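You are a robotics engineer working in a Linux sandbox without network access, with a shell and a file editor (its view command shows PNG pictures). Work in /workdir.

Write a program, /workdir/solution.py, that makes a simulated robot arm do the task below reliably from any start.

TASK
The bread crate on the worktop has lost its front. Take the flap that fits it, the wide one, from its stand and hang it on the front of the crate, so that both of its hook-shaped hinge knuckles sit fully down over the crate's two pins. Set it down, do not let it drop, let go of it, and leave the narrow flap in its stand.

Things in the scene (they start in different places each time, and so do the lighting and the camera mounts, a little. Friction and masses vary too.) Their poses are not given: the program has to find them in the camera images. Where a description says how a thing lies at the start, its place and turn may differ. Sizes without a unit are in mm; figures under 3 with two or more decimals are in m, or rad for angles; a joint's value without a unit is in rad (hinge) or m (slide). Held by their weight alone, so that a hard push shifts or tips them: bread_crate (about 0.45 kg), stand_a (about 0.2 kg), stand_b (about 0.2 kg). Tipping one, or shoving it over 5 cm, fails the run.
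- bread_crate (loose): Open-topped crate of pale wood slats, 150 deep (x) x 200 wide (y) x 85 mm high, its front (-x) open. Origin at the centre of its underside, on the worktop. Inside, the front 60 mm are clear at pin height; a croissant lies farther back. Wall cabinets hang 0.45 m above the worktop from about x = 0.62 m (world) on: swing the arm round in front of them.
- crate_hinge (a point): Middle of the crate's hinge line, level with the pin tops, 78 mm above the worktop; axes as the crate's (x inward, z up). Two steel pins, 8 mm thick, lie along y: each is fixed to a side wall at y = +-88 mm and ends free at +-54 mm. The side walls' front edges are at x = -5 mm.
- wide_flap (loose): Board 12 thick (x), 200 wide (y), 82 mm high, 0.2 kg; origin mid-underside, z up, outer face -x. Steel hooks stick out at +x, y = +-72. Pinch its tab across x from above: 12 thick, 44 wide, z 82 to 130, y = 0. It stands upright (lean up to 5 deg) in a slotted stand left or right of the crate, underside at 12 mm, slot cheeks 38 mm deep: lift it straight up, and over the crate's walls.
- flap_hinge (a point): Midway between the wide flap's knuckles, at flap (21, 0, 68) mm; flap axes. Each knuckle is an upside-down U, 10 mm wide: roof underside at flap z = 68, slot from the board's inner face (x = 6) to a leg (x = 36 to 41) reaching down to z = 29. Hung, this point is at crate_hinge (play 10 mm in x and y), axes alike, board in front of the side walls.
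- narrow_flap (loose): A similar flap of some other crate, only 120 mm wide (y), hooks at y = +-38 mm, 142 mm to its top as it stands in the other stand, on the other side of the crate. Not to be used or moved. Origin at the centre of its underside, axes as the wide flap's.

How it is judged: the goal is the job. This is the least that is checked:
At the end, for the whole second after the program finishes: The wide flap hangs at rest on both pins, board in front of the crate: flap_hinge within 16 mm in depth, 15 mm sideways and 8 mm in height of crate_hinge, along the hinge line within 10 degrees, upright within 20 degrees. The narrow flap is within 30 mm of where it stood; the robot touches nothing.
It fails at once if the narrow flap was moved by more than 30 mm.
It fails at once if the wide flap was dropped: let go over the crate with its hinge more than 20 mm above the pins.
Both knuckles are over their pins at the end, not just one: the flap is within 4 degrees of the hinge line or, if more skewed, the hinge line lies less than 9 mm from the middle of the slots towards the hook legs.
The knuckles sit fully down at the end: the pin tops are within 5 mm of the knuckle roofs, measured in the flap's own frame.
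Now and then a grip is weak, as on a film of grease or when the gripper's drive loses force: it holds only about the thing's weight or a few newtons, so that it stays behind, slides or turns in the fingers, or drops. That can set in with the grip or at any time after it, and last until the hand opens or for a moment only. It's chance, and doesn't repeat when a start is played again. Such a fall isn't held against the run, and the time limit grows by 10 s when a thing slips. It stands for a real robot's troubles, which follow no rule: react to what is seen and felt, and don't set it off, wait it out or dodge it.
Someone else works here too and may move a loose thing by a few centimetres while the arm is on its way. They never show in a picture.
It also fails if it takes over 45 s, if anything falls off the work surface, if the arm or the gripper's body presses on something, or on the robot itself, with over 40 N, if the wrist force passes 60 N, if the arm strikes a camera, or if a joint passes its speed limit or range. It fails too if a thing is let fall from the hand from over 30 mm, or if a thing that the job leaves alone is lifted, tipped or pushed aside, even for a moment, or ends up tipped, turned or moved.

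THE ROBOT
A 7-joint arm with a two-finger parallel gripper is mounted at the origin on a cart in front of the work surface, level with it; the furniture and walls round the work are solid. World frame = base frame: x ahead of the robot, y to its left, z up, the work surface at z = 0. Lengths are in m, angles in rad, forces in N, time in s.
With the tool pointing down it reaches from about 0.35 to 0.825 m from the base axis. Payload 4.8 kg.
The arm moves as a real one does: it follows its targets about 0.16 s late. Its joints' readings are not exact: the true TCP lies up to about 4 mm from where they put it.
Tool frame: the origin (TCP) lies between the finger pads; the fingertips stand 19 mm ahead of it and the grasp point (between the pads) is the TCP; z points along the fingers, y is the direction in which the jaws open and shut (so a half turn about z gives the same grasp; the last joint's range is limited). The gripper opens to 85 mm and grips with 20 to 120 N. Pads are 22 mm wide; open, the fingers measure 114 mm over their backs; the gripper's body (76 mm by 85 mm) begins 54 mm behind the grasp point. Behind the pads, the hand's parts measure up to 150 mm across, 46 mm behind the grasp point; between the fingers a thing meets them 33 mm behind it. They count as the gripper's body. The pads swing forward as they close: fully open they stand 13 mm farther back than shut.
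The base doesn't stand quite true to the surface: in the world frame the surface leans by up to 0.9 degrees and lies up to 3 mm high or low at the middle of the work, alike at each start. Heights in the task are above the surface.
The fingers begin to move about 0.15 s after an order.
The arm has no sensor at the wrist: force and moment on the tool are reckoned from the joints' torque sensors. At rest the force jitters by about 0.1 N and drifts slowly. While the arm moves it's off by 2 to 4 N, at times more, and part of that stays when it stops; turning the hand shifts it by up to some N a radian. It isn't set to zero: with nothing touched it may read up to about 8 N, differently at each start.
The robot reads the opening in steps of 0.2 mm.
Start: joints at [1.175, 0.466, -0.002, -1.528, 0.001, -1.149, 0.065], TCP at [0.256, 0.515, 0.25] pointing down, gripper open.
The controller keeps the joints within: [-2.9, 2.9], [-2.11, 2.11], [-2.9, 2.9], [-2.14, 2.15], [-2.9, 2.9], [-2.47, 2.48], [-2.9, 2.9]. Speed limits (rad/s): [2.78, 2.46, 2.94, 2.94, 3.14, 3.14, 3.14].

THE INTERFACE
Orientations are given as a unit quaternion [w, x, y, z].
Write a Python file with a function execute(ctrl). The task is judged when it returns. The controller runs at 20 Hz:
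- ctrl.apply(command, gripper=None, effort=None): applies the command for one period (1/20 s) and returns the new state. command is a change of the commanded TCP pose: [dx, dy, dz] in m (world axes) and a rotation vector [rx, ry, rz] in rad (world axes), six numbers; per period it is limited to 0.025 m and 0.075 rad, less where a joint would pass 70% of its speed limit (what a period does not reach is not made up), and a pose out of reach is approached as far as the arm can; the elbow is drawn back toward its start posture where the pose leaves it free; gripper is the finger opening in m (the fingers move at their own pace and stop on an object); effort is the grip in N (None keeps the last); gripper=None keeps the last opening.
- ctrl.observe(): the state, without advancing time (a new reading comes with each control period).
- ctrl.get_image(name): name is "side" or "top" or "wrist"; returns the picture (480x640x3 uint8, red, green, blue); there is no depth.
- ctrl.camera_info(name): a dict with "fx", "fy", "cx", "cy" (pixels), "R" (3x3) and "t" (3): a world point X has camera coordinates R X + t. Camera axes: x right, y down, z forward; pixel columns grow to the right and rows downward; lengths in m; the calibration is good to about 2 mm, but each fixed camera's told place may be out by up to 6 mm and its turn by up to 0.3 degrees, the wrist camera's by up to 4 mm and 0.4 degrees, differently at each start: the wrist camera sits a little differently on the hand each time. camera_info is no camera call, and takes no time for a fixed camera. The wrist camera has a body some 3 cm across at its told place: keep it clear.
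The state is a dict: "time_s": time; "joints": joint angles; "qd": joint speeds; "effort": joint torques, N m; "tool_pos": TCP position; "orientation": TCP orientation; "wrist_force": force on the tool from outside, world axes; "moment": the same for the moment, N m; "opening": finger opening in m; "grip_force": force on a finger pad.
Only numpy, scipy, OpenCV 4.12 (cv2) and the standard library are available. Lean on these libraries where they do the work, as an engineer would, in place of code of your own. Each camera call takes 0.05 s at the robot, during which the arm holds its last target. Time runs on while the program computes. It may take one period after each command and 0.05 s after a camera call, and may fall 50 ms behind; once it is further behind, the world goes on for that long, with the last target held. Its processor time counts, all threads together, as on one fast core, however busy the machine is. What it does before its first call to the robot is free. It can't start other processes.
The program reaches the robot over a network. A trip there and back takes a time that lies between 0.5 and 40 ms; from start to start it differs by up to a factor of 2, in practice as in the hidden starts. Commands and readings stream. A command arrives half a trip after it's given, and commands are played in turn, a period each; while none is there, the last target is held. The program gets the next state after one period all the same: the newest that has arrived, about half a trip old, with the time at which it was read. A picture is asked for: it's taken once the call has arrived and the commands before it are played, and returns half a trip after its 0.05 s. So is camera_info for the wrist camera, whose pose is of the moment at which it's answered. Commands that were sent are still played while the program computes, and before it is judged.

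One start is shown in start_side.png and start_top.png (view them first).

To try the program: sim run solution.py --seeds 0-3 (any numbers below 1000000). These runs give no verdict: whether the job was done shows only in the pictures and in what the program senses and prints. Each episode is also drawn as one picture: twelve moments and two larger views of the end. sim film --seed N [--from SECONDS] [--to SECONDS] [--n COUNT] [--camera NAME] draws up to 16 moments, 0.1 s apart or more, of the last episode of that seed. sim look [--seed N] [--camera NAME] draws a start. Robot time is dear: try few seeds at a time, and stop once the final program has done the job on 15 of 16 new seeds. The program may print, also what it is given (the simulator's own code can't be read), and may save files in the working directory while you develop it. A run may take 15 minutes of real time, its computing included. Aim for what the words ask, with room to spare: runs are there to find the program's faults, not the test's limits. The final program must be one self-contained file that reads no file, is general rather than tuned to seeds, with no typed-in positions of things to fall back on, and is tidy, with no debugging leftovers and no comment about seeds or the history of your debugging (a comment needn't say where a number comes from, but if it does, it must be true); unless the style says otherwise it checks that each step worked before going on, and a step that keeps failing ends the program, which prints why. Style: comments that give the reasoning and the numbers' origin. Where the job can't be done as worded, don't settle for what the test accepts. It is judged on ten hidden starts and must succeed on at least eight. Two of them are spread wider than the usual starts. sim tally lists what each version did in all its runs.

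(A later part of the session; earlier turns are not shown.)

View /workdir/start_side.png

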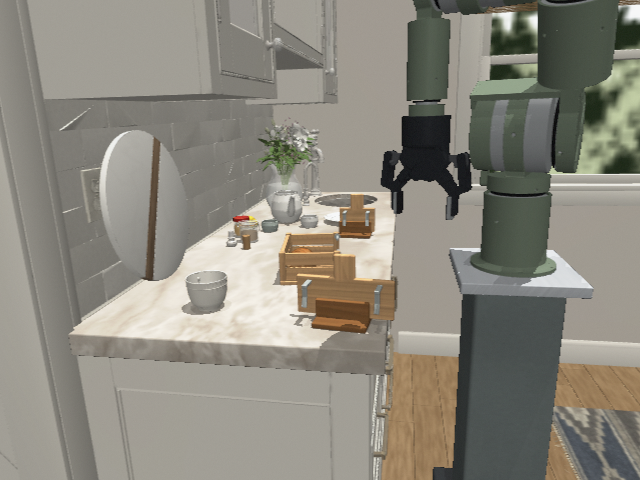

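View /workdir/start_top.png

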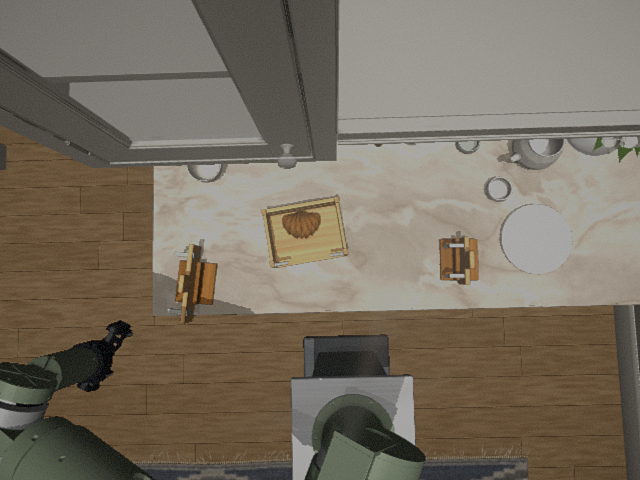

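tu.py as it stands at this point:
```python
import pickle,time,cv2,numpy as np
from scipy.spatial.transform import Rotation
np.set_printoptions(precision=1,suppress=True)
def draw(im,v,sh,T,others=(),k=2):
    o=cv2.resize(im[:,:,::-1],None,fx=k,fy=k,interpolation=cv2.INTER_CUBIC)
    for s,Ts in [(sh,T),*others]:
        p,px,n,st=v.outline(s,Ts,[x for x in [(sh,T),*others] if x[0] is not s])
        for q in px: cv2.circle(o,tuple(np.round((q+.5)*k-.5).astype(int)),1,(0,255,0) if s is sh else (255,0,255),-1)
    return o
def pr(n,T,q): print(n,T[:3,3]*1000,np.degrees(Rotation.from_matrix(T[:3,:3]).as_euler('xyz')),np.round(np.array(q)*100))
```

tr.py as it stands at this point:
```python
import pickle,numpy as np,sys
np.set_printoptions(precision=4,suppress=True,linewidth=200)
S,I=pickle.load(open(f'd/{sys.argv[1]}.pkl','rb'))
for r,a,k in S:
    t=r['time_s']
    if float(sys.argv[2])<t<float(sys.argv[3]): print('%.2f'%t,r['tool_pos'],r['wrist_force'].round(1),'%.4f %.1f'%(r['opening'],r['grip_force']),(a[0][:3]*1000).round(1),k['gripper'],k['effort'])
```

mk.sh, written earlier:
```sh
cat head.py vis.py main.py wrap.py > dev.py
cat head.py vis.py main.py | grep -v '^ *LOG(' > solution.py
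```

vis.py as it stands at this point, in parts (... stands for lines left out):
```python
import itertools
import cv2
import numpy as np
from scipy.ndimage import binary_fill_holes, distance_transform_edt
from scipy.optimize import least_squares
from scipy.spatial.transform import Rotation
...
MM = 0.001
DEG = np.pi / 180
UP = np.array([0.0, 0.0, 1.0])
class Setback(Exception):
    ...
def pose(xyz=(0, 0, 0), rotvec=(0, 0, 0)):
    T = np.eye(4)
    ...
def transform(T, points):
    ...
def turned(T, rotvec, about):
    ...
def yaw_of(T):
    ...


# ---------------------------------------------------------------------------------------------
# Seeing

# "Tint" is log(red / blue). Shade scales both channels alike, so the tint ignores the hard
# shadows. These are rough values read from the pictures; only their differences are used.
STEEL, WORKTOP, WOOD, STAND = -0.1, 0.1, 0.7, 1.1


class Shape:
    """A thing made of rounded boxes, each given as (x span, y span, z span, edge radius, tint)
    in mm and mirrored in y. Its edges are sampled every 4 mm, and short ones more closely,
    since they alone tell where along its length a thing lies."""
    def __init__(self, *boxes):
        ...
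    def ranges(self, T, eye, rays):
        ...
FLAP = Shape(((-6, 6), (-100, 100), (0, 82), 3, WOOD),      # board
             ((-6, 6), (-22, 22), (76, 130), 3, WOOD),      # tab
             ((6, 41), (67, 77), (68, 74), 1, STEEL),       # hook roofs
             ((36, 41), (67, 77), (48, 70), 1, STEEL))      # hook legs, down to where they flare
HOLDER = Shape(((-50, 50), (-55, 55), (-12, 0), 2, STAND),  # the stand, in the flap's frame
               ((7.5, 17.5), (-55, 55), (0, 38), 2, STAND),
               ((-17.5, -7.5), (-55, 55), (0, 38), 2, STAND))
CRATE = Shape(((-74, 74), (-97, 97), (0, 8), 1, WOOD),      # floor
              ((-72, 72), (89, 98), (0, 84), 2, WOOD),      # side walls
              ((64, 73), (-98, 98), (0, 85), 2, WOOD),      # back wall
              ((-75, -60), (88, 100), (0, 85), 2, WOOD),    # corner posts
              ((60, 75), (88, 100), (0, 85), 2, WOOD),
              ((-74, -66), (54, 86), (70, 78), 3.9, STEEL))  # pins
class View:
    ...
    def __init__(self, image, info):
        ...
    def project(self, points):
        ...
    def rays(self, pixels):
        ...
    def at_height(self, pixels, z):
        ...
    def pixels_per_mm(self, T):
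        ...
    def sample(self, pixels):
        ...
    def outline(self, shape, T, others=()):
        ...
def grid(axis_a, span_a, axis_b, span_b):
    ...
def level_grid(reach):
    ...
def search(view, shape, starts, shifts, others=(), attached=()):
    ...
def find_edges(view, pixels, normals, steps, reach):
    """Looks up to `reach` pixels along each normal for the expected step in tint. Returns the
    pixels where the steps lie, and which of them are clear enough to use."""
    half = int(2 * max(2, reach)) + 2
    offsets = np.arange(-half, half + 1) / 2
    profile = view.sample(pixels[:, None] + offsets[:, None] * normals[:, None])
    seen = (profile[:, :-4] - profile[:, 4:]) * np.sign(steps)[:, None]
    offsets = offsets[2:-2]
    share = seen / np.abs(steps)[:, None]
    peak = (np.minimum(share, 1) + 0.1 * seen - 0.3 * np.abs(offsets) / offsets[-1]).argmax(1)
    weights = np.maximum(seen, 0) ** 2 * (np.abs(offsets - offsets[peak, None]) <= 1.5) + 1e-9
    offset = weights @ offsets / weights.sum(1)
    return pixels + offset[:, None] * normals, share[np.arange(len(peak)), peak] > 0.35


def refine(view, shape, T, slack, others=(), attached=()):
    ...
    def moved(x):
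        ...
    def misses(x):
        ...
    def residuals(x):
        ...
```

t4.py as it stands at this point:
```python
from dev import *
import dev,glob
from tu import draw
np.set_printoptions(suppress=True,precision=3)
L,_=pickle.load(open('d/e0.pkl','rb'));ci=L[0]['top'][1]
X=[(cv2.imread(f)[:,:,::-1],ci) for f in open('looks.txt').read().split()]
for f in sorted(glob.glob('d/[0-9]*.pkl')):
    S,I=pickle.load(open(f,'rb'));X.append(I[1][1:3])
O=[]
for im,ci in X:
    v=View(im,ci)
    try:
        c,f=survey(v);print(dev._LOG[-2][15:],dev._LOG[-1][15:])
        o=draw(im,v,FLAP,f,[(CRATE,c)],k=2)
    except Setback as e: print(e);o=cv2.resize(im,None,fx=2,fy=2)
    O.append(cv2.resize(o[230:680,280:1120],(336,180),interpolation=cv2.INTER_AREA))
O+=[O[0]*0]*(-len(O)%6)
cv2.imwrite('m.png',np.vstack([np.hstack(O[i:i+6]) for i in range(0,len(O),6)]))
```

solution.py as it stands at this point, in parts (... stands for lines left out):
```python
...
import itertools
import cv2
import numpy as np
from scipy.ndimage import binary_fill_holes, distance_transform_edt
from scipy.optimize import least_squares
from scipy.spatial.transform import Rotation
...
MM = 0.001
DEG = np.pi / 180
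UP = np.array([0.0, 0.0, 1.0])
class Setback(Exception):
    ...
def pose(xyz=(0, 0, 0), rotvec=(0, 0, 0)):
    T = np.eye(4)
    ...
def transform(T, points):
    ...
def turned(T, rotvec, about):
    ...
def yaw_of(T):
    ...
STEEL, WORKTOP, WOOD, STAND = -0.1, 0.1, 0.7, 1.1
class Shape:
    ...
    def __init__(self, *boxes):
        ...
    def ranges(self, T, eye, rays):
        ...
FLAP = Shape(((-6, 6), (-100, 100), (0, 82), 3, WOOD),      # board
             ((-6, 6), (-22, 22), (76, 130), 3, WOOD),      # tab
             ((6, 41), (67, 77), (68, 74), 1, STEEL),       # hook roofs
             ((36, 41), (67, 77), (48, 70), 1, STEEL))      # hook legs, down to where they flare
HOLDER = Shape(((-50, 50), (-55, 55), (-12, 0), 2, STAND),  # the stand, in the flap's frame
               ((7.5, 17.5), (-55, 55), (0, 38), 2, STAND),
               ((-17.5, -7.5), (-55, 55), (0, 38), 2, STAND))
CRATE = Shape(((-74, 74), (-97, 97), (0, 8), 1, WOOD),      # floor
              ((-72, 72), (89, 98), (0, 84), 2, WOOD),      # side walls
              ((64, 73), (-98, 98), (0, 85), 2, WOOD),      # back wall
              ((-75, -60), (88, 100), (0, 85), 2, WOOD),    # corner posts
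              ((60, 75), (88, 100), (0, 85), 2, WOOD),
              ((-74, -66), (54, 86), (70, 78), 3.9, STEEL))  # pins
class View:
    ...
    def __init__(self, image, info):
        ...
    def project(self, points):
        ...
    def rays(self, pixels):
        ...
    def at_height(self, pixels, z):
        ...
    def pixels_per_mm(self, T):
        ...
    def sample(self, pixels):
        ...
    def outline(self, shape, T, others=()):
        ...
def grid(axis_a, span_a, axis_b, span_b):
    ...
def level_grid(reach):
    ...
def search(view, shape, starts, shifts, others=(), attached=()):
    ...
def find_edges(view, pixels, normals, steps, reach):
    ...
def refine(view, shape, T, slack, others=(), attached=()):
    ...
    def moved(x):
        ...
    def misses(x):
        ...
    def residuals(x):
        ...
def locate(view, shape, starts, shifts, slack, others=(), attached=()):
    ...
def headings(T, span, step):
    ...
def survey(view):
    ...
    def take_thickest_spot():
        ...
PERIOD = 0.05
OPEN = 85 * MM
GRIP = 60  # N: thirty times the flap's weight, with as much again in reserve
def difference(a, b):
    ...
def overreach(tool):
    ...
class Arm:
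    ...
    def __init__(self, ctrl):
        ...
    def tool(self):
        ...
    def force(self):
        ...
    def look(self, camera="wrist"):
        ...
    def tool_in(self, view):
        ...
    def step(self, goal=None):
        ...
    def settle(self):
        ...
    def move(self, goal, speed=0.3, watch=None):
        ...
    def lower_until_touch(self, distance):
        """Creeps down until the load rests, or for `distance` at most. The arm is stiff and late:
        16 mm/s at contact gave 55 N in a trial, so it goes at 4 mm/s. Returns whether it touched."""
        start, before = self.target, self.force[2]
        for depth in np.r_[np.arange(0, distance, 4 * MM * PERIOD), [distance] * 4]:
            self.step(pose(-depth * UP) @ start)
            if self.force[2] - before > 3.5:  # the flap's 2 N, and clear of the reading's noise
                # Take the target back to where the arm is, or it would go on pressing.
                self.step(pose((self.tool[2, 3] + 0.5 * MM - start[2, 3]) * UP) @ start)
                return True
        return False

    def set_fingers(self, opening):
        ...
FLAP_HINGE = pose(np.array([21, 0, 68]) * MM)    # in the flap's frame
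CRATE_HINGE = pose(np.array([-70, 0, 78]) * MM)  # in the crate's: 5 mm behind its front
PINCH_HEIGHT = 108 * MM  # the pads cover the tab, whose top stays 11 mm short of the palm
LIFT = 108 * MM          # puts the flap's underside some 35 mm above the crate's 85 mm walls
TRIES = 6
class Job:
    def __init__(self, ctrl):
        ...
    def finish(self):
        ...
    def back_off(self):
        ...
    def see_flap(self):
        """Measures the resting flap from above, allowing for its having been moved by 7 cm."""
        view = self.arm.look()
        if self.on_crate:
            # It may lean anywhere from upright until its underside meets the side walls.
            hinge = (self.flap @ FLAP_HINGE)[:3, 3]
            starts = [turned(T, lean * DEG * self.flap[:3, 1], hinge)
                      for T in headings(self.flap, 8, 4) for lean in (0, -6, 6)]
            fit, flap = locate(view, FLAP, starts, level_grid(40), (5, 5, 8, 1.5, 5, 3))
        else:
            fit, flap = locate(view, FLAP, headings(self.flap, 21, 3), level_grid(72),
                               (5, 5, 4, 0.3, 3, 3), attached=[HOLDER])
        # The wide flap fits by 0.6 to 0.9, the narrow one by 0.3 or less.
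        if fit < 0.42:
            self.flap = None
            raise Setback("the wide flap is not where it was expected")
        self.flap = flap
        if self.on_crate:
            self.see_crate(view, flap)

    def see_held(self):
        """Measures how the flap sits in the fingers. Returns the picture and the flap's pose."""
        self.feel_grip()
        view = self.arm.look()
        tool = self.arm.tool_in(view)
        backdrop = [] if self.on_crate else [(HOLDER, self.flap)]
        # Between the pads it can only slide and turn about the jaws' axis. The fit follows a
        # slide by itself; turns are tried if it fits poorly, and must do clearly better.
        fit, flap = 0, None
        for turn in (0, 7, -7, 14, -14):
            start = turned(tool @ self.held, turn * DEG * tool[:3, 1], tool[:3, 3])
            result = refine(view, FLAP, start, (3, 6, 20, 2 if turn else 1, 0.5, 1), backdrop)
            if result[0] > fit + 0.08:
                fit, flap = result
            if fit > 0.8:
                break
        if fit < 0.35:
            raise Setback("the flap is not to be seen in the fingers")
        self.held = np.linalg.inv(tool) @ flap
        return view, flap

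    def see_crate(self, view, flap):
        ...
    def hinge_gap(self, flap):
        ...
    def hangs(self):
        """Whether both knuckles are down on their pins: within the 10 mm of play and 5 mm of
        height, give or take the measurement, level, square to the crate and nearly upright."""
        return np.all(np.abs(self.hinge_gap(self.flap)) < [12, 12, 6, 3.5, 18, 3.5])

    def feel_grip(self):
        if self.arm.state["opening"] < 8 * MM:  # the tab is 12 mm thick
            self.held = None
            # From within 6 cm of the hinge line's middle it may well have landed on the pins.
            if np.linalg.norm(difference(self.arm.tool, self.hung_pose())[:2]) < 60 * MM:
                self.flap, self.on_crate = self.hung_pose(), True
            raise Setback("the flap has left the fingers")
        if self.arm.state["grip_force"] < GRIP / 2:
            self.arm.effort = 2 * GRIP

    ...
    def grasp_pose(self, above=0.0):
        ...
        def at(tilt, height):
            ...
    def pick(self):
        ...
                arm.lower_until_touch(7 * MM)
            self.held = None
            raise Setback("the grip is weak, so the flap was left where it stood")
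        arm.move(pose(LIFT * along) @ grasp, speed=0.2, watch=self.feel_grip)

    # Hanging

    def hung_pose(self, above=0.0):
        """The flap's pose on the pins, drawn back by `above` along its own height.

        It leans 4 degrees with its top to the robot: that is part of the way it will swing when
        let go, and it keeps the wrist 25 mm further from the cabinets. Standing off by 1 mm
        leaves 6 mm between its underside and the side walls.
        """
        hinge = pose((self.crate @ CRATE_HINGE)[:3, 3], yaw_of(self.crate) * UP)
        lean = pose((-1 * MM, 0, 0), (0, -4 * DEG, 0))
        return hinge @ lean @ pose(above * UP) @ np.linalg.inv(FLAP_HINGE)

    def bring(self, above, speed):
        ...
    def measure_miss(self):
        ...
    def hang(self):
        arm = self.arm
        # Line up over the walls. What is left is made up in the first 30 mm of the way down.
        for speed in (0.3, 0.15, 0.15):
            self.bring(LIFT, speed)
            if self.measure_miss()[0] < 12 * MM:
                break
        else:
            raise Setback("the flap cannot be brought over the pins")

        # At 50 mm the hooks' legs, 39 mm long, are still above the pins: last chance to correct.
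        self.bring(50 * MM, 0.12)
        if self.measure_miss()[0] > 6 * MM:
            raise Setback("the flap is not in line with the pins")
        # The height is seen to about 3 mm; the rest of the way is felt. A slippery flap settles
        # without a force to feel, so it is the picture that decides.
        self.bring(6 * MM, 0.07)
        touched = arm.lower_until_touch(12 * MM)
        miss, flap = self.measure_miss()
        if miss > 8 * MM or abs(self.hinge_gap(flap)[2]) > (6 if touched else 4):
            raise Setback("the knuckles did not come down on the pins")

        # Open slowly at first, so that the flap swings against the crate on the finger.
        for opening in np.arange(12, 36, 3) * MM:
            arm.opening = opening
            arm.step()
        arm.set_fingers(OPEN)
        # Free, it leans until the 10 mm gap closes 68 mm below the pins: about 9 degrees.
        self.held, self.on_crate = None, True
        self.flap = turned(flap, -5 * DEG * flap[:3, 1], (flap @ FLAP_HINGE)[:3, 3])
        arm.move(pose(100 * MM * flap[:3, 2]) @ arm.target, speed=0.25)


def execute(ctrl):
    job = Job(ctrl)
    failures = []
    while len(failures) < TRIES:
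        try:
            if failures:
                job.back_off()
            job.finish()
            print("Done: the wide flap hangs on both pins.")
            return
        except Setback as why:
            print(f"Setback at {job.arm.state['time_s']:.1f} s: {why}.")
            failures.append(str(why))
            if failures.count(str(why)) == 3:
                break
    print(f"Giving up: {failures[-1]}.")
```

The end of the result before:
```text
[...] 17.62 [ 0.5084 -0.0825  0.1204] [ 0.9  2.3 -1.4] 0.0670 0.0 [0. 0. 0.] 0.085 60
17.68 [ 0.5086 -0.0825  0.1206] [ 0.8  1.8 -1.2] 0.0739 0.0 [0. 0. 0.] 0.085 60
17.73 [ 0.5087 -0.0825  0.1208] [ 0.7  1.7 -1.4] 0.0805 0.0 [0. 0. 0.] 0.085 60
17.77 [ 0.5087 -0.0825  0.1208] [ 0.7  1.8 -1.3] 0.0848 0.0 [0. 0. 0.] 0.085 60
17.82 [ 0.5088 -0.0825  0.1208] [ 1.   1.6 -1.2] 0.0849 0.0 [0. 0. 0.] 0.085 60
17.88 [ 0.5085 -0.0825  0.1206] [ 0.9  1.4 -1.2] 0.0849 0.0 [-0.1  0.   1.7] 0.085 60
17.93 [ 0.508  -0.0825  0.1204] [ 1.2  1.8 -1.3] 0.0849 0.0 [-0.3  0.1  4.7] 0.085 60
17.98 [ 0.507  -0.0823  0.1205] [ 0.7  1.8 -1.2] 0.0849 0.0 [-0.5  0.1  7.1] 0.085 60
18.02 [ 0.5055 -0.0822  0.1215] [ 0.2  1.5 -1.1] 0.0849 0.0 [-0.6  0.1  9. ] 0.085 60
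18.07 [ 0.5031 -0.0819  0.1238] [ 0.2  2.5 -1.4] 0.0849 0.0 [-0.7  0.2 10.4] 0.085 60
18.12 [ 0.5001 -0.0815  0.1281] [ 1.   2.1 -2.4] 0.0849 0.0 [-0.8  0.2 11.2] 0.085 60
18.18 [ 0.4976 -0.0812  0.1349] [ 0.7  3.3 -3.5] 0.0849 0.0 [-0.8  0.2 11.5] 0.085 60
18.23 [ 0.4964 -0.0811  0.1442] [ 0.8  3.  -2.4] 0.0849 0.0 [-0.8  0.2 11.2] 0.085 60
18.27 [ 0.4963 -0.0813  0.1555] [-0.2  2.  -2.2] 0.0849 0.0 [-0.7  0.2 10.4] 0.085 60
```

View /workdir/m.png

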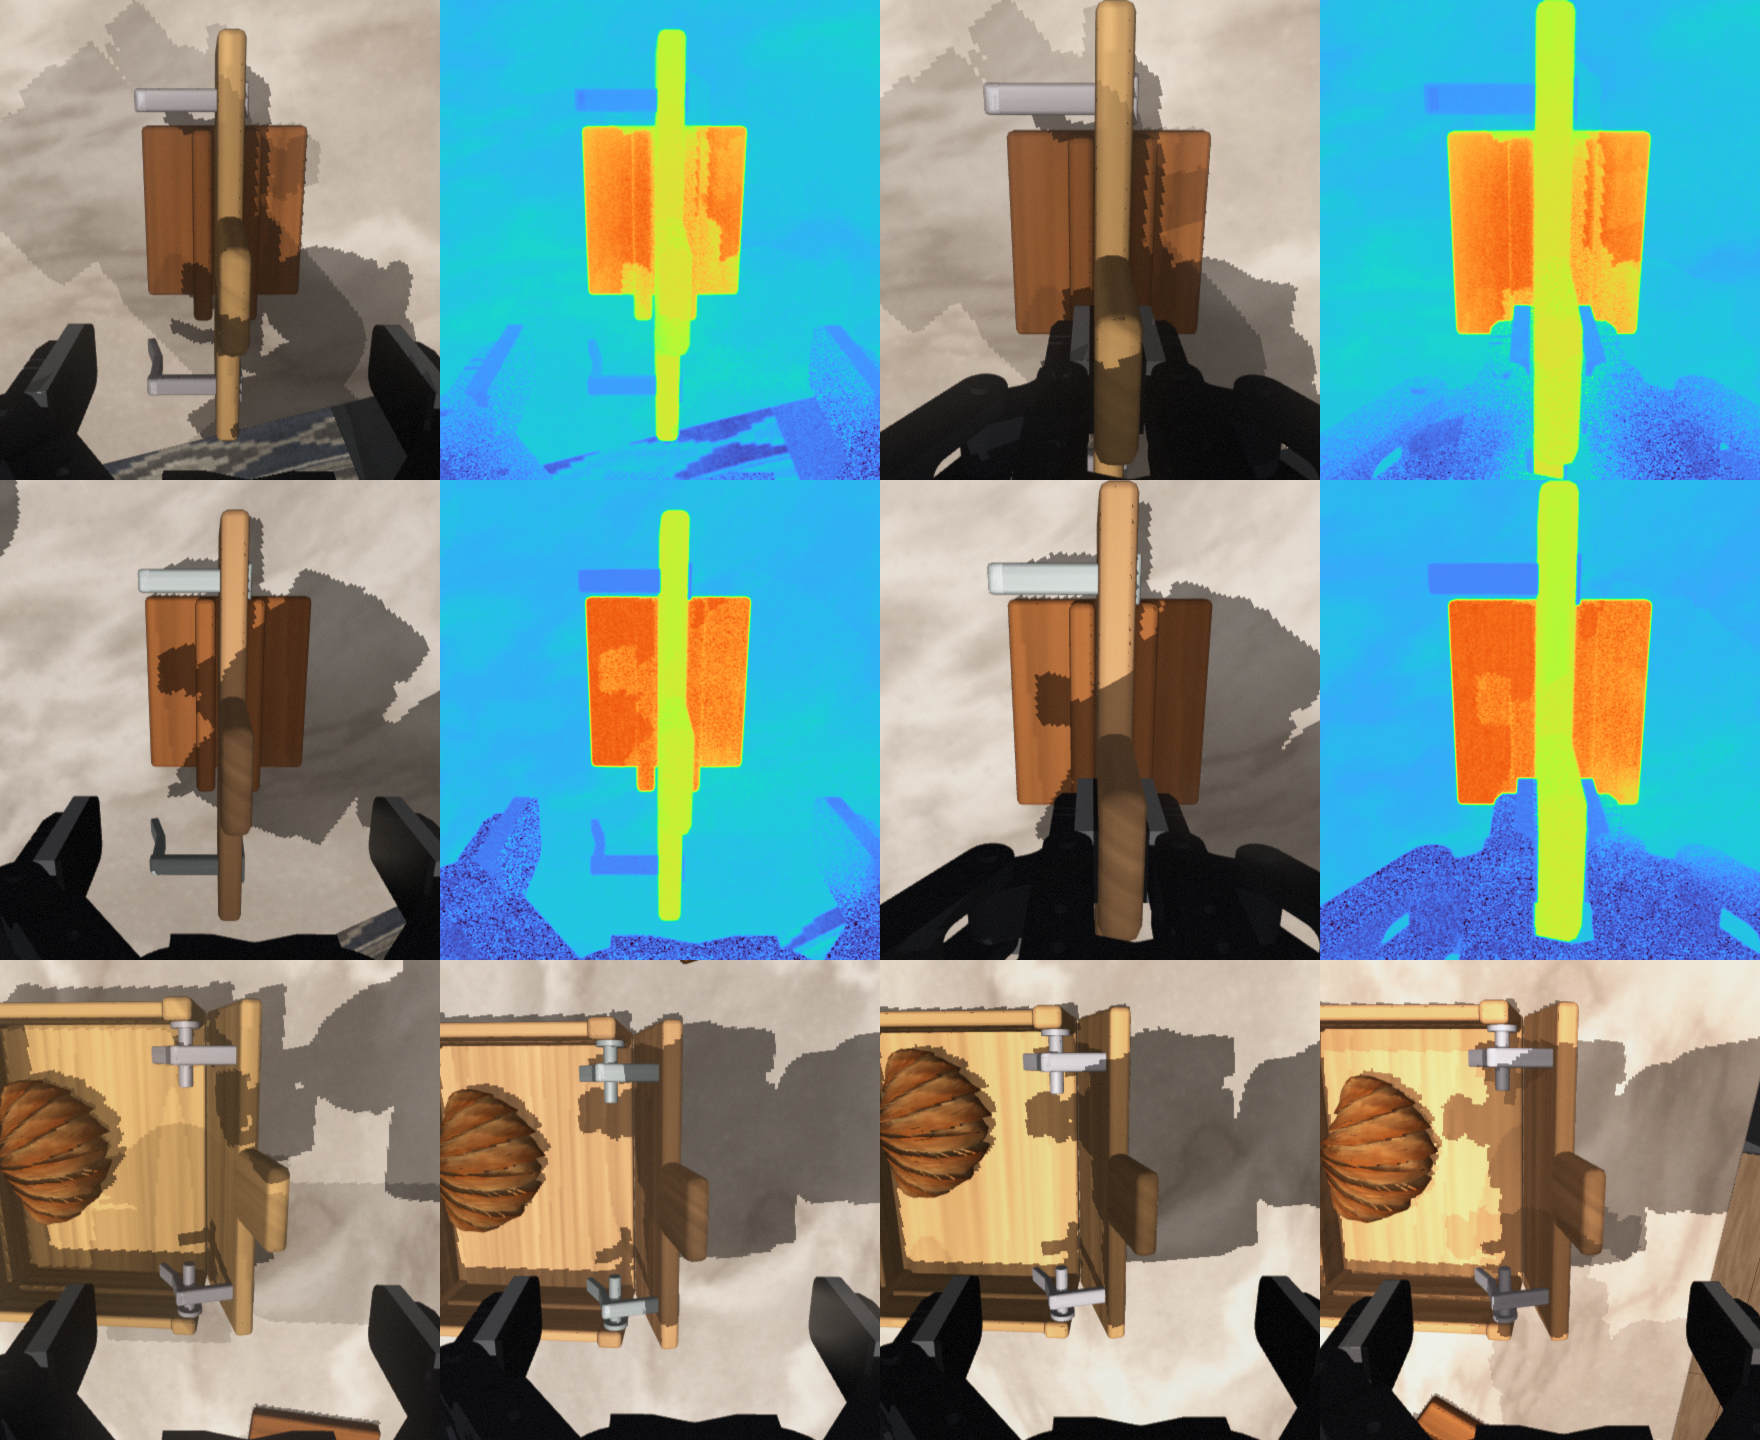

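```bash
cd /workdir; python3 - <<'E'
s=open('vis.py').read()
s=s.replace("= -0.1, 0.1, 0.7, 1.1","= -0.05, 0.1, 0.7, 1.0").replace("peak] > 0.35","peak] > 0.3")
open('vis.py','w').write(s)
s=open('main.py').read()
a=s.index("        # Between the pads it can only slide");b=s.index("        if fit < 0.35:")
s=s[:a]+'''        # Between the pads it can only slide, or turn about the jaws' axis. From this close a small
        # turn looks much like a slide, and its weight keeps the flap from turning, so turns are
        # tried only if the fit is poor, and must do clearly better.
        fit, flap = refine(view, FLAP, tool @ self.held, (3, 4, 15, 0.7, 0.5, 1), backdrop)
        if fit < 0.5:
            starts = [turned(tool @ self.held, turn * DEG * tool[:3, 1], tool[:3, 3])
                      for turn in (-24, -16, -8, 8, 16, 24)]
            other = max((refine(view, FLAP, T, (3, 6, 15, 3, 0.5, 1), backdrop) for T in starts),
                        key=lambda result: result[0])
            if other[0] > fit + 0.2:
                fit, flap = other
'''+s[b:]
a=s.index("    def hung_pose");b=s.index("def execute")
s=s[:a]+'''    def on_pins(self, above=0.0, lean=0.0, inward=0.0):
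        """The flap's pose with its hinge `inward` of the crate's, leaning with its top to the
        robot, and drawn back by `above` along its own height."""
        hinge = pose((self.crate @ CRATE_HINGE)[:3, 3], yaw_of(self.crate) * UP)
        return hinge @ pose((inward, 0, 0), (0, -lean, 0)) @ pose(above * UP) @ np.linalg.inv(FLAP_HINGE)

    def tool_over_pins(self, above):
        """Where the tool must be to hold the flap `above` its place."""
        for lean in np.arange(2, 13) * DEG:
            # On the way down the pins are kept in the middle of the slots. Let go there, the flap
            # tips and slides out against its hooks' legs, so at the end it is brought in by 5 mm
            # of its 10 mm gap, or as far as leaves 2 mm at its underside, 68 mm below the pins.
            inward = min(5 * MM, 8 * MM - 68 * MM * np.sin(lean)) if above < 39 * MM else 0
            tool = self.on_pins(above, lean, inward) @ np.linalg.inv(self.held)
            if overreach(tool) < 0:  # more lean only if the cabinets call for it
                break
        return tool

    def measure_miss(self, above):
        """Looks at flap and crate; returns how far the flap is beside where it should be at this
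        height, and its pose."""
        view, flap = self.see_held()
        self.see_crate(view, flap)
        aim = self.tool_over_pins(above) @ self.held
        return np.linalg.norm(difference(aim @ FLAP_HINGE, flap @ FLAP_HINGE)[:2]), flap

    def bring(self, above, speed):
        self.arm.move(self.tool_over_pins(above), speed, self.feel_grip)

    def hang(self):
        arm = self.arm
        # Line up over the walls, to within the 10 mm of play: half of what is left is made up
        # before the board is down to their tops.
        for speed in (0.3, 0.15, 0.15):
            self.bring(LIFT, speed)
            if self.measure_miss(LIFT)[0] < 10 * MM:
                break
        else:
            raise Setback("the flap cannot be brought over the pins")

        # At 50 mm the hooks' legs, 39 mm long, are still above the pins: last chance to correct.
        self.bring(50 * MM, 0.12)
        if self.measure_miss(50 * MM)[0] > 6 * MM:
            raise Setback("the flap is not in line with the pins")
        # The height is seen to about 3 mm; the rest of the way is felt. A slippery flap settles
        # without a force to feel, so it is the picture that decides.
        self.bring(7 * MM, 0.07)
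        touched = arm.lower_until_touch(13 * MM)
        LOG('felt', arm.tool, [touched])
        miss, flap = self.measure_miss(0)
        if miss > 6 * MM or abs(self.hinge_gap(flap)[2]) > (6 if touched else 4):
            raise Setback("the knuckles did not come down on the pins")

        # Open slowly at first, so that the flap tips against the crate on the finger.
        for opening in np.arange(12, 24, 1.5) * MM:
            arm.opening = opening
            arm.step()
        arm.set_fingers(OPEN)
        self.held, self.flap, self.on_crate = None, flap, True
        arm.move(pose(100 * MM * flap[:3, 2]) @ arm.target, speed=0.25)


'''+s[b:]
s=s.replace("self.hung_pose()","self.on_pins()")
s=s.replace('''            # It may lean anywhere from upright until its underside meets the side walls.
            hinge = (self.flap @ FLAP_HINGE)[:3, 3]
            starts = [turned(T, lean * DEG * self.flap[:3, 1], hinge)
                      for T in headings(self.flap, 8, 4) for lean in (0, -6, 6)]
''','''            # It leans by up to 18 degrees, with its hooks' legs against the pins.
            starts = [T for lean in (5, 0, 11, 17)
                      for T in headings(self.on_pins(lean=lean * DEG, inward=5 * MM), 8, 4)]
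''')
s=s.replace("[12, 12, 6, 3.5, 18, 3.5]","[14, 13, 6, 3.5, 19.5, 3.5]").replace("within the 10 mm of play and 5 mm of\n        height, give or take the measurement, level, square to the crate and nearly upright.","within the play and 5 mm of height,\n        give or take the measurement, level, square to the crate and leaning under 20 degrees.")
s=s.replace("self.held, self.flap, self.on_crate = None, flap, True","self.held, self.on_crate = None, True").replace("self.flap, self.on_crate = self.on_pins(), True","self.on_crate = True")
open('main.py','w').write(s)
E
sh mk.sh; cat > t6.py <<'E'
from dev import *
from tu import *
import glob
def tl(s): return pose(s['tool_pos'],Rotation.from_quat(s['orientation'],scalar_first=True).as_rotvec())
for f in sorted(glob.glob('d/[0-9]*.pkl')):
    S,I=pickle.load(open(f,'rb'))
    V=[View(i[1],i[2]) for i in I[:8]]
    cam=np.linalg.inv(tl(I[0][3]))@V[0].frame
    crate,F=survey(V[1]);r=[]
    for v in V[2:4]:
        q,F=locate(v,FLAP,headings(F,21,3),level_grid(72),(5,5,4,.3,3,3),attached=[HOLDER]);r.append('%.2f'%q)
    H=None
    for v,i in zip(V[4:],I[4:]):
        if i[3]['opening']>.02 : break
        tool=v.frame@np.linalg.inv(cam)
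        if H is None: H=np.linalg.inv(tool)@F;r.append('%.1f'%(np.linalg.inv(H)[2,3]*1000))
        q,T=refine(v,FLAP,tool@H,(3,4,15,.7,.5,1),[(HOLDER,F)]);H=np.linalg.inv(tool)@T;X=np.linalg.inv(H)
        r.append('| %.1f %.1f %.1f %.2f'%(X[1,3]*1e3,X[2,3]*1e3,np.degrees(Rotation.from_matrix(X[:3,:3]).as_euler('xyz'))[1],q))
    print(f,*r)
E
python3 t6.py
```

```text
d/017916.pkl 0.94 0.92 108.5 | -0.7 107.0 -10.0 0.82 | -0.8 107.1 -9.9 0.86 | -1.0 106.5 -9.8 0.96 | -1.0 106.5 -9.8 0.92
d/071909.pkl 0.93 0.84 108.6 | -1.3 107.3 -10.0 0.73 | -1.3 107.1 -10.1 0.80 | -1.5 106.4 -10.1 0.96 | -1.5 106.4 -10.1 0.96
d/080379.pkl 0.85 0.81 136.3 | 0.4 109.3 0.1 0.78 | 0.3 109.1 0.3 0.90 | 0.1 108.8 0.6 0.87 | 0.1 109.2 0.6 0.87
d/088483.pkl 0.84 0.80 108.6 | 0.1 108.4 0.1 0.74 | 0.2 108.6 0.1 0.72 | 0.4 107.3 0.1 0.77 | 0.4 107.8 0.2 0.85
d/122003.pkl 0.77 0.73 136.6 | -0.7 109.4 0.1 0.65 | -0.8 109.2 0.3 0.63 | -0.9 109.0 0.4 0.82 | -0.6 108.4 0.7 0.80
d/126689.pkl 0.90 0.86 107.9 | -0.7 109.4 0.3 0.80 | -0.8 109.3 0.4 0.82 | -0.9 109.4 0.6 0.93 | -1.0 109.1 0.8 0.97
d/130295.pkl 0.90 0.84 136.3 | -0.2 109.7 -2.0 0.84 | -0.3 109.4 -1.7 0.91 | -0.4 109.4 -1.6 0.94 | -0.4 109.3 -1.5 0.97
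d/138464.pkl 0.81 0.81 136.4 | -1.3 108.5 0.2 0.70 | -1.3 109.2 0.4 0.87 | -1.5 109.1 0.7 0.87 | -1.4 108.9 0.8 0.87
d/156003.pkl 0.92 0.89 108.6 | -0.8 108.6 -3.6 0.78 | -1.0 108.2 -3.5 0.88 | -1.0 108.7 -3.3 0.99 | -1.1 108.5 -3.2 0.91
d/161525.pkl 0.89 0.78 108.8 | -0.4 108.3 -12.2 0.60 | -0.1 109.1 -12.2 0.74 | -0.6 107.7 -12.1 0.94 | -0.6 107.8 -12.0 0.91
d/169577.pkl 0.82 0.87 108.7 | 0.2 109.4 -0.1 0.75 | -1.1 132.5 0.1 0.84
d/195352.pkl 0.71 0.81 108.0 | 0.3 108.4 0.2 0.82 | 0.2 108.0 0.3 0.83 | 0.1 108.7 0.5 0.89 | -0.0 108.7 0.7 0.88
d/224013.pkl 0.78 0.79 136.3 | -0.8 108.5 0.0 0.88 | -0.7 108.4 0.1 0.98 | -0.8 108.6 0.1 0.98 | -1.1 109.0 0.2 0.97
d/883680.pkl 0.89 0.85 136.0 | -0.1 109.6 -0.1 0.88 | -0.1 107.6 0.2 0.98 | -0.2 107.1 0.2 0.97 | -0.2 107.0 0.3 0.97
d/913715.pkl 0.81 0.75 136.6 | 0.1 106.8 -0.2 0.87 | 0.4 106.2 -0.2 0.96 | 0.3 106.3 -0.2 0.97 | 0.2 106.3 -0.2 0.95
d/954965.pkl 0.87 0.84 108.8 | 0.0 107.1 -0.0 0.83 | -0.9 134.2 0.0 0.86
```

```bash
cd /workdir; rm -f d/*.txt; sim run dev.py --seeds 122,200-204 | grep -v -e drawn -e printed; for f in $(ls -tr d/*.txt); do echo $f; grep -e rel -e felt $f; tail -n 3 $f | head -2; done
```

```text
seed 122: ran (19.42 s, 1.48 s of it while the program computed)
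  peaks (forces smoothed over 0.04 s; joint_speed as a share of its limit): {'wrist_N': 10.24, 'joint_speed': 0.19}
    Done: the wide flap hangs on both pins.
    log 954965 end 18.1 min grip [58.2]
seed 200: ran (18.88 s, 1.53 s of it while the program computed)
  peaks (forces smoothed over 0.04 s; joint_speed as a share of its limit): {'wrist_N': 26.75, 'joint_speed': 0.19}
    Done: the wide flap hangs on both pins.
    log 871163 end 17.6 min grip [58.1]
seed 201: ran (18.29 s, 1.43 s of it while the program computed)
  peaks (forces smoothed over 0.04 s; joint_speed as a share of its limit): {'wrist_N': 12.68, 'joint_speed': 0.18}
    Done: the wide flap hangs on both pins.
    log 839140 end 17.0 min grip [58.3]
seed 202: ran (18.91 s, 1.47 s of it while the program computed)
  peaks (forces smoothed over 0.04 s; joint_speed as a share of its limit): {'wrist_N': 5.29, 'joint_speed': 0.5}
    Done: the wide flap hangs on both pins.
    log 979831 end 17.6 min grip [58.2]
seed 203: ran (18.13 s, 1.48 s of it while the program computed)
  peaks (forces smoothed over 0.04 s; joint_speed as a share of its limit): {'wrist_N': 11.94, 'joint_speed': 0.19}
    Done: the wide flap hangs on both pins.
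    log 992892 end 16.8 min grip [58.3]
seed 204: ran (18.43 s, 1.46 s of it while the program computed)
  peaks (forces smoothed over 0.04 s; joint_speed as a share of its limit): {'wrist_N': 11.82, 'joint_speed': 0.19}
    Done: the wide flap hangs on both pins.
    log 220952 end 17.1 min grip [58.1]
6 run
d/979831.txt
 11.5   rel    [ -2.9  -6.8 111.5] [-0.2 -2.1 -0.6] []
 12.7   rel    [-3.2 -0.4 49. ] [-0.3 -2.  -0. ] []
 15.1 felt     [471.9 -97.3 118. ] [-177.7  -10.1  -85.2] [1.]
 15.3   rel    [5.1 0.9 3.3] [-0.2 -2.3 -0. ] []
 17.6   rel    [-12.    1.2  -2.3] [  0.2 -17.6  -0.1] []
 17.4 flap     [479.8 -94.8   1.3] [  0.2 -17.4   4.8] [0.8]
 17.6 crate    [561.1 -89.2  -3.4] [0.  0.2 4.9] [0.96]
d/839140.txt
 10.6   rel    [ -6.4  -0.7 112.9] [-0.2 -4.2 -0.4] []
 11.8   rel    [-2.8  0.3 47.8] [-0.2 -1.7 -0.1] []
 14.5 felt     [542.4 -64.9 118.2] [-177.4    0.   -87.3] [1.]
 14.7   rel    [4.9 0.6 2.4] [-0.2 -2.1  0.2] []
 17.0   rel    [-11.8   0.8  -2.3] [  0.2 -17.4  -0.1] []
 16.8 flap     [549.1 -63.8   1.4] [  0.3 -17.3   2.3] [0.73]
 17.0 crate    [630.6 -61.3  -3.2] [0.2 0.  2.4] [0.94]
d/954965.txt
 10.9   rel    [-12.   -7.7 110.5] [-0.4 -4.1 -0.3] []
 12.5   rel    [-1.1  0.7 51.4] [-0.3 -2.2 -0.1] []
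 15.7 felt     [551.2 -69.  117.7] [-176.4    0.3  -96.2] [1.]
 15.8   rel    [5.  0.3 1.8] [-0.3 -3.1  0.1] []
 18.1   rel    [-11.8   0.6  -2.4] [  0.  -17.6  -0.1] []
 18.0 flap     [557.9 -69.3   0.7] [  0.2 -17.6  -6.4] [0.68]
 18.1 crate    [638.7 -78.8  -3.8] [ 0.2 -0.  -6.3] [0.91]
d/871163.txt
 10.9   rel    [ -8.2  -7.9 112.5] [-0.2 -2.  -0.9] []
 12.1   rel    [-3.1  0.1 48.2] [-0.3 -1.7  0. ] []
 15.1 felt     [453.5 -21.4 117.6] [-177.6    0.2  -96.6] [1.]
 15.3   rel    [5.5 1.2 1.6] [-0.2 -2.   0.1] []
 17.6   rel    [-11.9   1.3  -2.7] [  0.2 -17.5  -0.1] []
 17.4 flap     [461.3 -21.8   1.8] [  0.3 -17.7  -6.6] [0.85]
 17.6 crate    [542.1 -32.4  -2. ] [ 0.1 -0.2 -6.4] [0.93]
d/220952.txt
 10.7   rel    [ -0.7  -7.4 110.5] [-0.1 -2.  -0.9] []
 11.8   rel    [-2.5 -0.2 49.2] [-0.3 -1.9 -0. ] []
 14.7 felt     [445.   68.4 118.5] [-177.7    0.3  -95.5] [1.]
 14.8   rel    [5.1 1.  1.7] [-0.2 -2.1  0. ] []
 17.1   rel    [-11.8   1.2  -3.1] [  0.4 -17.7  -0.1] []
 17.0 flap     [453.3  68.5   2. ] [  0.4 -17.7  -5.6] [0.83]
 17.1 crate    [533.9  59.1  -1.7] [ 0.1 -0.  -5.5] [0.91]
d/992892.txt
 10.6   rel    [ -5.5   3.9 114.6] [-0.  -3.2 -0.5] []
 11.8   rel    [-2.9  0.4 48.8] [-0.1 -1.8  0. ] []
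 14.3 felt     [533.5 -54.6 115.7] [-177.6    0.4  -95.6] [1.]
 14.5   rel    [5.3 0.2 3. ] [-0.1 -2.2  0. ] []
 16.8   rel    [-11.7   0.8  -2.9] [  0.2 -17.8  -0.1] []
 16.7 flap     [539.9 -54.6  -0.9] [  0.2 -17.8  -5.7] [0.69]
 16.8 crate    [620.3 -63.5  -4.8] [-0.   0.  -5.6] [0.88]
```

```bash
cd /workdir; sim film --seed 204 --from 14.9 --to 16.4 --n 16 --camera wrist; python3 -c "
import pickle,numpy as np
S,I=pickle.load(open('d/871163.pkl','rb'))
F=np.array([r['wrist_force'] for r,a,k in S]);d=np.linalg.norm(F[4:]-F[:-4],axis=1);print([(round(S[i+4][0]['time_s'],2),round(d[i],1)) for i in np.where(d>7)[0]])"
```

```text
picture: /workdir/pics/part_0_204.png
[(5.67, np.float64(10.8)), (5.94, np.float64(12.0)), (15.09, np.float64(23.9)), (15.32, np.float64(25.3)), (15.38, np.float64(25.3)), (15.43, np.float64(20.6)), (15.47, np.float64(20.2)), (15.53, np.float64(24.0)), (15.57, np.float64(23.3)), (15.62, np.float64(22.4))]
```

View /workdir/pics/part_0_204.png

```bash
cd /workdir; python3 tr.py 871163 12.8 15.7
```

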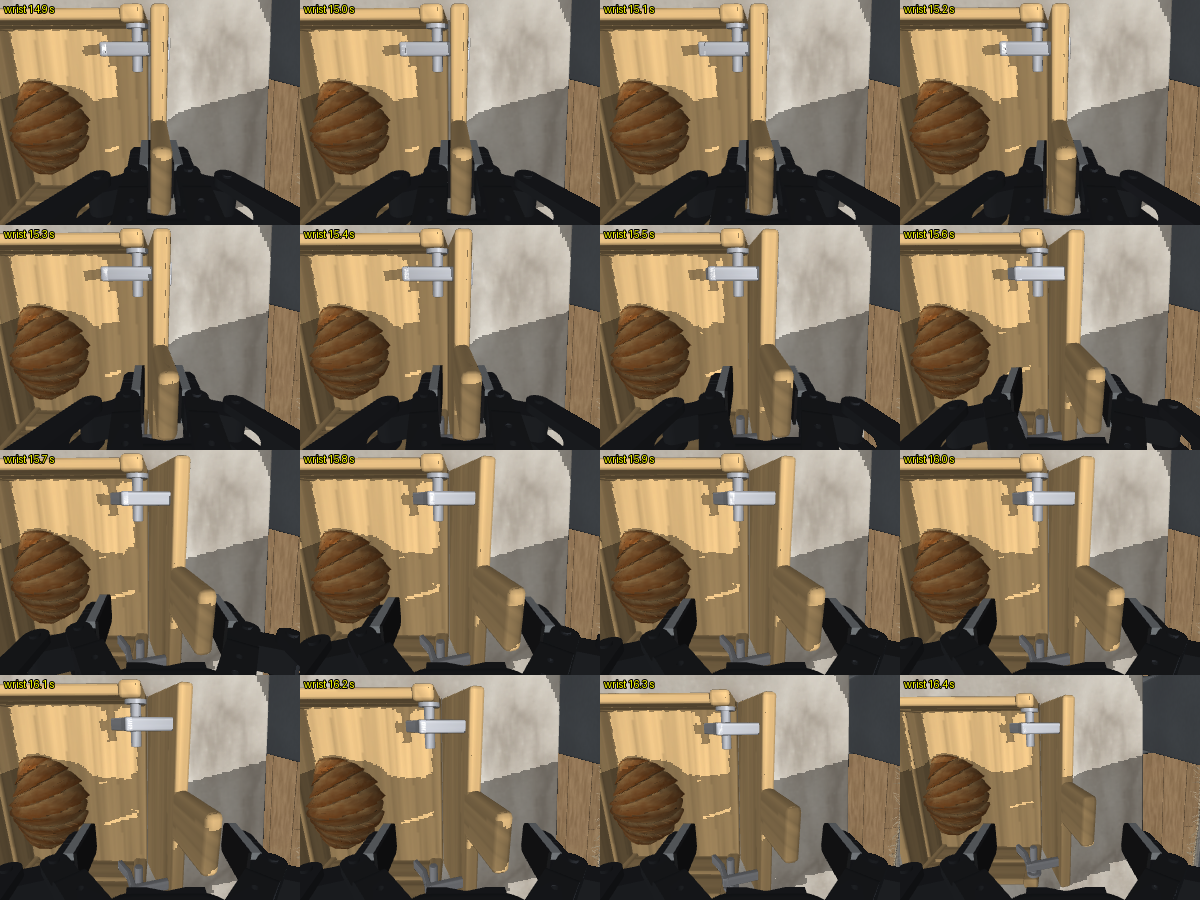

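```text
12.84 [ 0.4501 -0.0227  0.1399] [1.3 3.4 2.8] 0.0113 58.3 [ 0.5 -0.  -2.7] 0 60
12.89 [ 0.4503 -0.0224  0.1361] [0.7 3.3 3.4] 0.0113 58.3 [ 0.4 -0.  -2.4] 0 60
12.94 [ 0.4506 -0.0222  0.1328] [1.  3.2 3.1] 0.0113 58.3 [ 0.3 -0.  -2. ] 0 60
12.99 [ 0.451 -0.022  0.13 ] [0.6 2.5 2.8] 0.0113 58.3 [ 0.3 -0.  -1.5] 0 60
13.04 [ 0.4515 -0.022   0.1278] [0.8 2.8 2.1] 0.0113 58.3 [ 0.2 -0.  -1. ] 0 60
13.09 [ 0.4519 -0.0219  0.126 ] [0.2 3.2 2.6] 0.0113 58.3 [ 0.1 -0.  -0.3] 0 60
13.14 [ 0.4523 -0.0218  0.1247] [0.2 3.6 2.4] 0.0113 58.3 [0. 0. 0.] 0 60
13.19 [ 0.4525 -0.0217  0.124 ] [0.8 3.6 2.8] 0.0113 58.3 [0. 0. 0.] 0 60
13.24 [ 0.4528 -0.0217  0.1236] [0.9 3.5 2.3] 0.0113 58.3 [0. 0. 0.] 0 60
13.29 [ 0.4529 -0.0216  0.1235] [1.1 3.2 2.2] 0.0113 58.3 [0. 0. 0.] 0 60
13.34 [ 0.453  -0.0215  0.1234] [0.9 3.4 2.3] 0.0113 58.3 [0. 0. 0.] 0 60
13.39 [ 0.453  -0.0213  0.1232] [1.1 3.4 2.4] 0.0113 58.3 [ 0.   0.  -0.2] 0 60
13.44 [ 0.453  -0.0212  0.1231] [1.5 3.4 2.7] 0.0113 58.3 [ 0.   0.  -0.2] 0 60
13.49 [ 0.453  -0.021   0.1229] [1.4 3.1 2.6] 0.0113 58.3 [ 0.   0.  -0.2] 0 60
13.54 [ 0.453  -0.0209  0.1228] [1.5 3.3 2.7] 0.0113 58.3 [ 0.   0.  -0.2] 0 60
13.59 [ 0.453  -0.0208  0.1226] [1.6 3.  2.6] 0.0113 58.3 [ 0.   0.  -0.2] 0 60
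13.64 [ 0.453  -0.0208  0.1224] [1.8 3.2 2.5] 0.0113 58.3 [ 0.   0.  -0.2] 0 60
13.69 [ 0.4529 -0.0207  0.1222] [1.7 3.5 2.3] 0.0113 58.3 [ 0.   0.  -0.2] 0 60
13.74 [ 0.453  -0.0206  0.122 ] [1.5 3.2 2.3] 0.0113 58.3 [ 0.   0.  -0.2] 0 60
13.79 [ 0.453  -0.0205  0.1219] [1.8 3.4 2.6] 0.0113 58.3 [ 0.   0.  -0.2] 0 60
13.84 [ 0.4529 -0.0205  0.1217] [1.5 3.3 2.8] 0.0113 58.3 [ 0.   0.  -0.2] 0 60
13.89 [ 0.453  -0.0204  0.1215] [1.6 3.4 3. ] 0.0113 58.3 [ 0.   0.  -0.2] 0 60
13.94 [ 0.453  -0.0205  0.1214] [1.7 3.1 3.2] 0.0113 58.3 [ 0.   0.  -0.2] 0 60
13.99 [ 0.4531 -0.0208  0.1213] [2.  3.2 3.1] 0.0113 58.3 [ 0.   0.  -0.2] 0 60
14.04 [ 0.4531 -0.021   0.1212] [2.1 3.  2.7] 0.0113 58.3 [ 0.   0.  -0.2] 0 60
14.09 [ 0.4532 -0.021   0.1211] [2.1 2.9 2.6] 0.0113 58.3 [ 0.   0.  -0.2] 0 60
14.14 [ 0.4532 -0.0211  0.1209] [1.9 3.  2.7] 0.0113 58.3 [ 0.   0.  -0.2] 0 60
14.19 [ 0.4532 -0.0211  0.1208] [1.8 3.  2.6] 0.0113 58.3 [ 0.   0.  -0.2] 0 60
14.24 [ 0.4532 -0.0212  0.1207] [1.8 3.  2.5] 0.0113 58.3 [ 0.   0.  -0.2] 0 60
14.29 [ 0.4533 -0.0212  0.1205] [1.9 2.9 2.5] 0.0113 58.3 [ 0.   0.  -0.2] 0 60
14.34 [ 0.4533 -0.0212  0.1204] [1.8 3.  2.4] 0.0113 58.3 [ 0.   0.  -0.2] 0 60
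14.39 [ 0.4534 -0.0212  0.1203] [1.8 3.1 2.4] 0.0113 58.3 [ 0.   0.  -0.2] 0 60
14.44 [ 0.4534 -0.0213  0.1201] [1.9 2.9 2.2] 0.0113 58.3 [ 0.   0.  -0.2] 0 60
14.49 [ 0.4534 -0.0213  0.12  ] [1.6 2.9 2.1] 0.0113 58.3 [ 0.   0.  -0.2] 0 60
14.54 [ 0.4534 -0.0213  0.1198] [1.4 2.7 2.2] 0.0113 58.3 [ 0.   0.  -0.2] 0 60
14.59 [ 0.4535 -0.0213  0.1197] [1.7 2.7 2.4] 0.0113 58.3 [ 0.   0.  -0.2] 0 60
14.64 [ 0.4535 -0.0212  0.1196] [1.8 2.5 2.6] 0.0113 58.3 [ 0.   0.  -0.2] 0 60
14.69 [ 0.4535 -0.0213  0.1195] [1.9 2.4 2.4] 0.0113 58.3 [ 0.   0.  -0.2] 0 60
14.74 [ 0.4536 -0.0212  0.1193] [1.9 2.6 2.6] 0.0113 58.3 [ 0.   0.  -0.2] 0 60
14.79 [ 0.4536 -0.0213  0.1192] [2.  2.5 2.6] 0.0113 58.3 [ 0.   0.  -0.2] 0 60
14.84 [ 0.4537 -0.0213  0.1191] [2.  2.4 3. ] 0.0113 58.3 [ 0.   0.  -0.2] 0 60
14.89 [ 0.4537 -0.0212  0.1189] [2.1 2.4 2.7] 0.0113 58.3 [ 0.   0.  -0.2] 0 60
14.94 [ 0.4537 -0.0212  0.1186] [1.9 2.6 2.9] 0.0113 58.3 [ 0.   0.  -0.2] 0 60
14.99 [ 0.4536 -0.0213  0.1183] [2.  2.4 2.6] 0.0113 58.3 [ 0.   0.  -0.2] 0 60
15.04 [ 0.4535 -0.0213  0.1179] [2.  1.9 6.9] 0.0113 59.0 [ 0.   0.  -0.2] 0 60
15.09 [ 0.4535 -0.0214  0.1176] [-1.1  4.8 26.3] 0.0113 62.0 [0.  0.  2.3] 0 60
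15.32 [ 0.4535 -0.0217  0.1175] [ 1.1  7.9 27.6] 0.0113 62.2 [0. 0. 0.] 0.012 60
15.38 [ 0.4535 -0.0217  0.1175] [ 1.2  8.  27.3] 0.0113 62.1 [0. 0. 0.] 0.0135 60
15.43 [ 0.4536 -0.0217  0.1176] [ 1.5  7.9 26.6] 0.0113 62.1 [0. 0. 0.] 0.015 60
15.47 [ 0.4534 -0.0219  0.1175] [2.4 2.8 6.4] 0.0119 2.4 [0. 0. 0.] 0.0165 60
15.53 [ 0.4535 -0.0218  0.1175] [2.6 2.6 4.2] 0.0133 0.2 [0. 0. 0.] 0.018000000000000002 60
15.57 [ 0.4535 -0.0217  0.1174] [2.6 2.8 4.6] 0.0149 0.1 [0. 0. 0.] 0.0195 60
15.62 [ 0.4536 -0.0216  0.1174] [2.3 2.7 4.8] 0.0163 0.1 [0. 0. 0.] 0.021 60
15.68 [ 0.4536 -0.0216  0.1173] [2.5 2.8 4.8] 0.0179 0.1 [0. 0. 0.] 0.0225 60
```

```bash
cd /workdir; python3 - <<'E'
s=open('main.py').read()
a=s.index("        for lean in np.arange(2, 13)");b=s.index("            tool = self.on_pins(above, lean")
s=s[:a]+'''        # It will lean towards the robot when let go, so it is given 4 degrees of that already,
        # which also keeps the wrist 25 mm further from the cabinets.
        for lean in np.arange(4, 13) * DEG:
            # The pins go into the middle of the slots, unless the lean would then take up more
            # than 6 mm of the 10 mm gap at the board's underside, 68 mm below them.
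            inward = min(0, 6 * MM - (68 * MM - min(above, 68 * MM)) * np.sin(lean))
'''+s[b:]
a=s.index("        # Open slowly at first");b=s.index("        arm.set_fingers(OPEN)\n        self.held, self.on_crate")
s=s[:a]+'''        # Free, the flap slides on the pins until its hooks' legs meet them and its underside rests
        # on the side walls, leaning 17.5 degrees. Opening slowly lets a finger lead it there.
        for opening in np.arange(14 * MM, OPEN, 4 * MM):
            arm.opening = opening
            arm.step()
'''+s[b:]
s=s.replace('''            # It leans by up to 18 degrees, with its hooks' legs against the pins.
            starts = [T for lean in (5, 0, 11, 17)
                      for T in headings(self.on_pins(lean=lean * DEG, inward=5 * MM), 8, 4)]
''','''            # Most likely it has slid out by the slots' 11 mm of play and leans on the side walls.
            starts = [T for lean in (17, 11, 5)
                      for T in headings(self.on_pins(lean=lean * DEG, inward=-11 * MM), 8, 4)]
''')
s=s.replace("self.tool[2, 3] + 0.5 * MM - start","self.tool[2, 3] + 1 * MM - start").replace("Take the target back to where the arm is, or","Take the target back to just above the arm, or")
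open('main.py','w').write(s)
E
sh mk.sh; cat > t7.py <<'E'
from dev import *
from tu import *
L,_=pickle.load(open('d/e0.pkl','rb'));N={D['name']:D for D in L}
v=View(*N['narrow']['wrist'])
for y in (56,236):
  q,T=locate(v,FLAP,headings(pose([.437,.324,.012],y*DEG*UP),21,3),level_grid(72),(5,5,4,.3,3,3),attached=[HOLDER]);pr('narrow',T,q)
v=View(*N['lift']['wrist'])
v=View(*N['flap']['wrist'])
q,T=locate(v,FLAP,headings(pose([.406,-.358,.012],-89*DEG*UP),21,3),level_grid(72),(5,5,4,.3,3,3),attached=[HOLDER]);pr('wide, wrong way round',T,q)
E
python3 t7.py; cat solution.py | awk 'length>100{print FILENAME": "FNR}'
```

```text
narrow [428.4 329.8  12.2] [-0.1 -0.7 57.3] 19.0
narrow [430.2 330.3  10.9] [   0.1    1.3 -123.4] 22.0
wide, wrong way round [ 406.1 -355.7   15. ] [  0.    0.4 -88.9] 51.0
-: 77
-: 254
-: 414
-: 606
```

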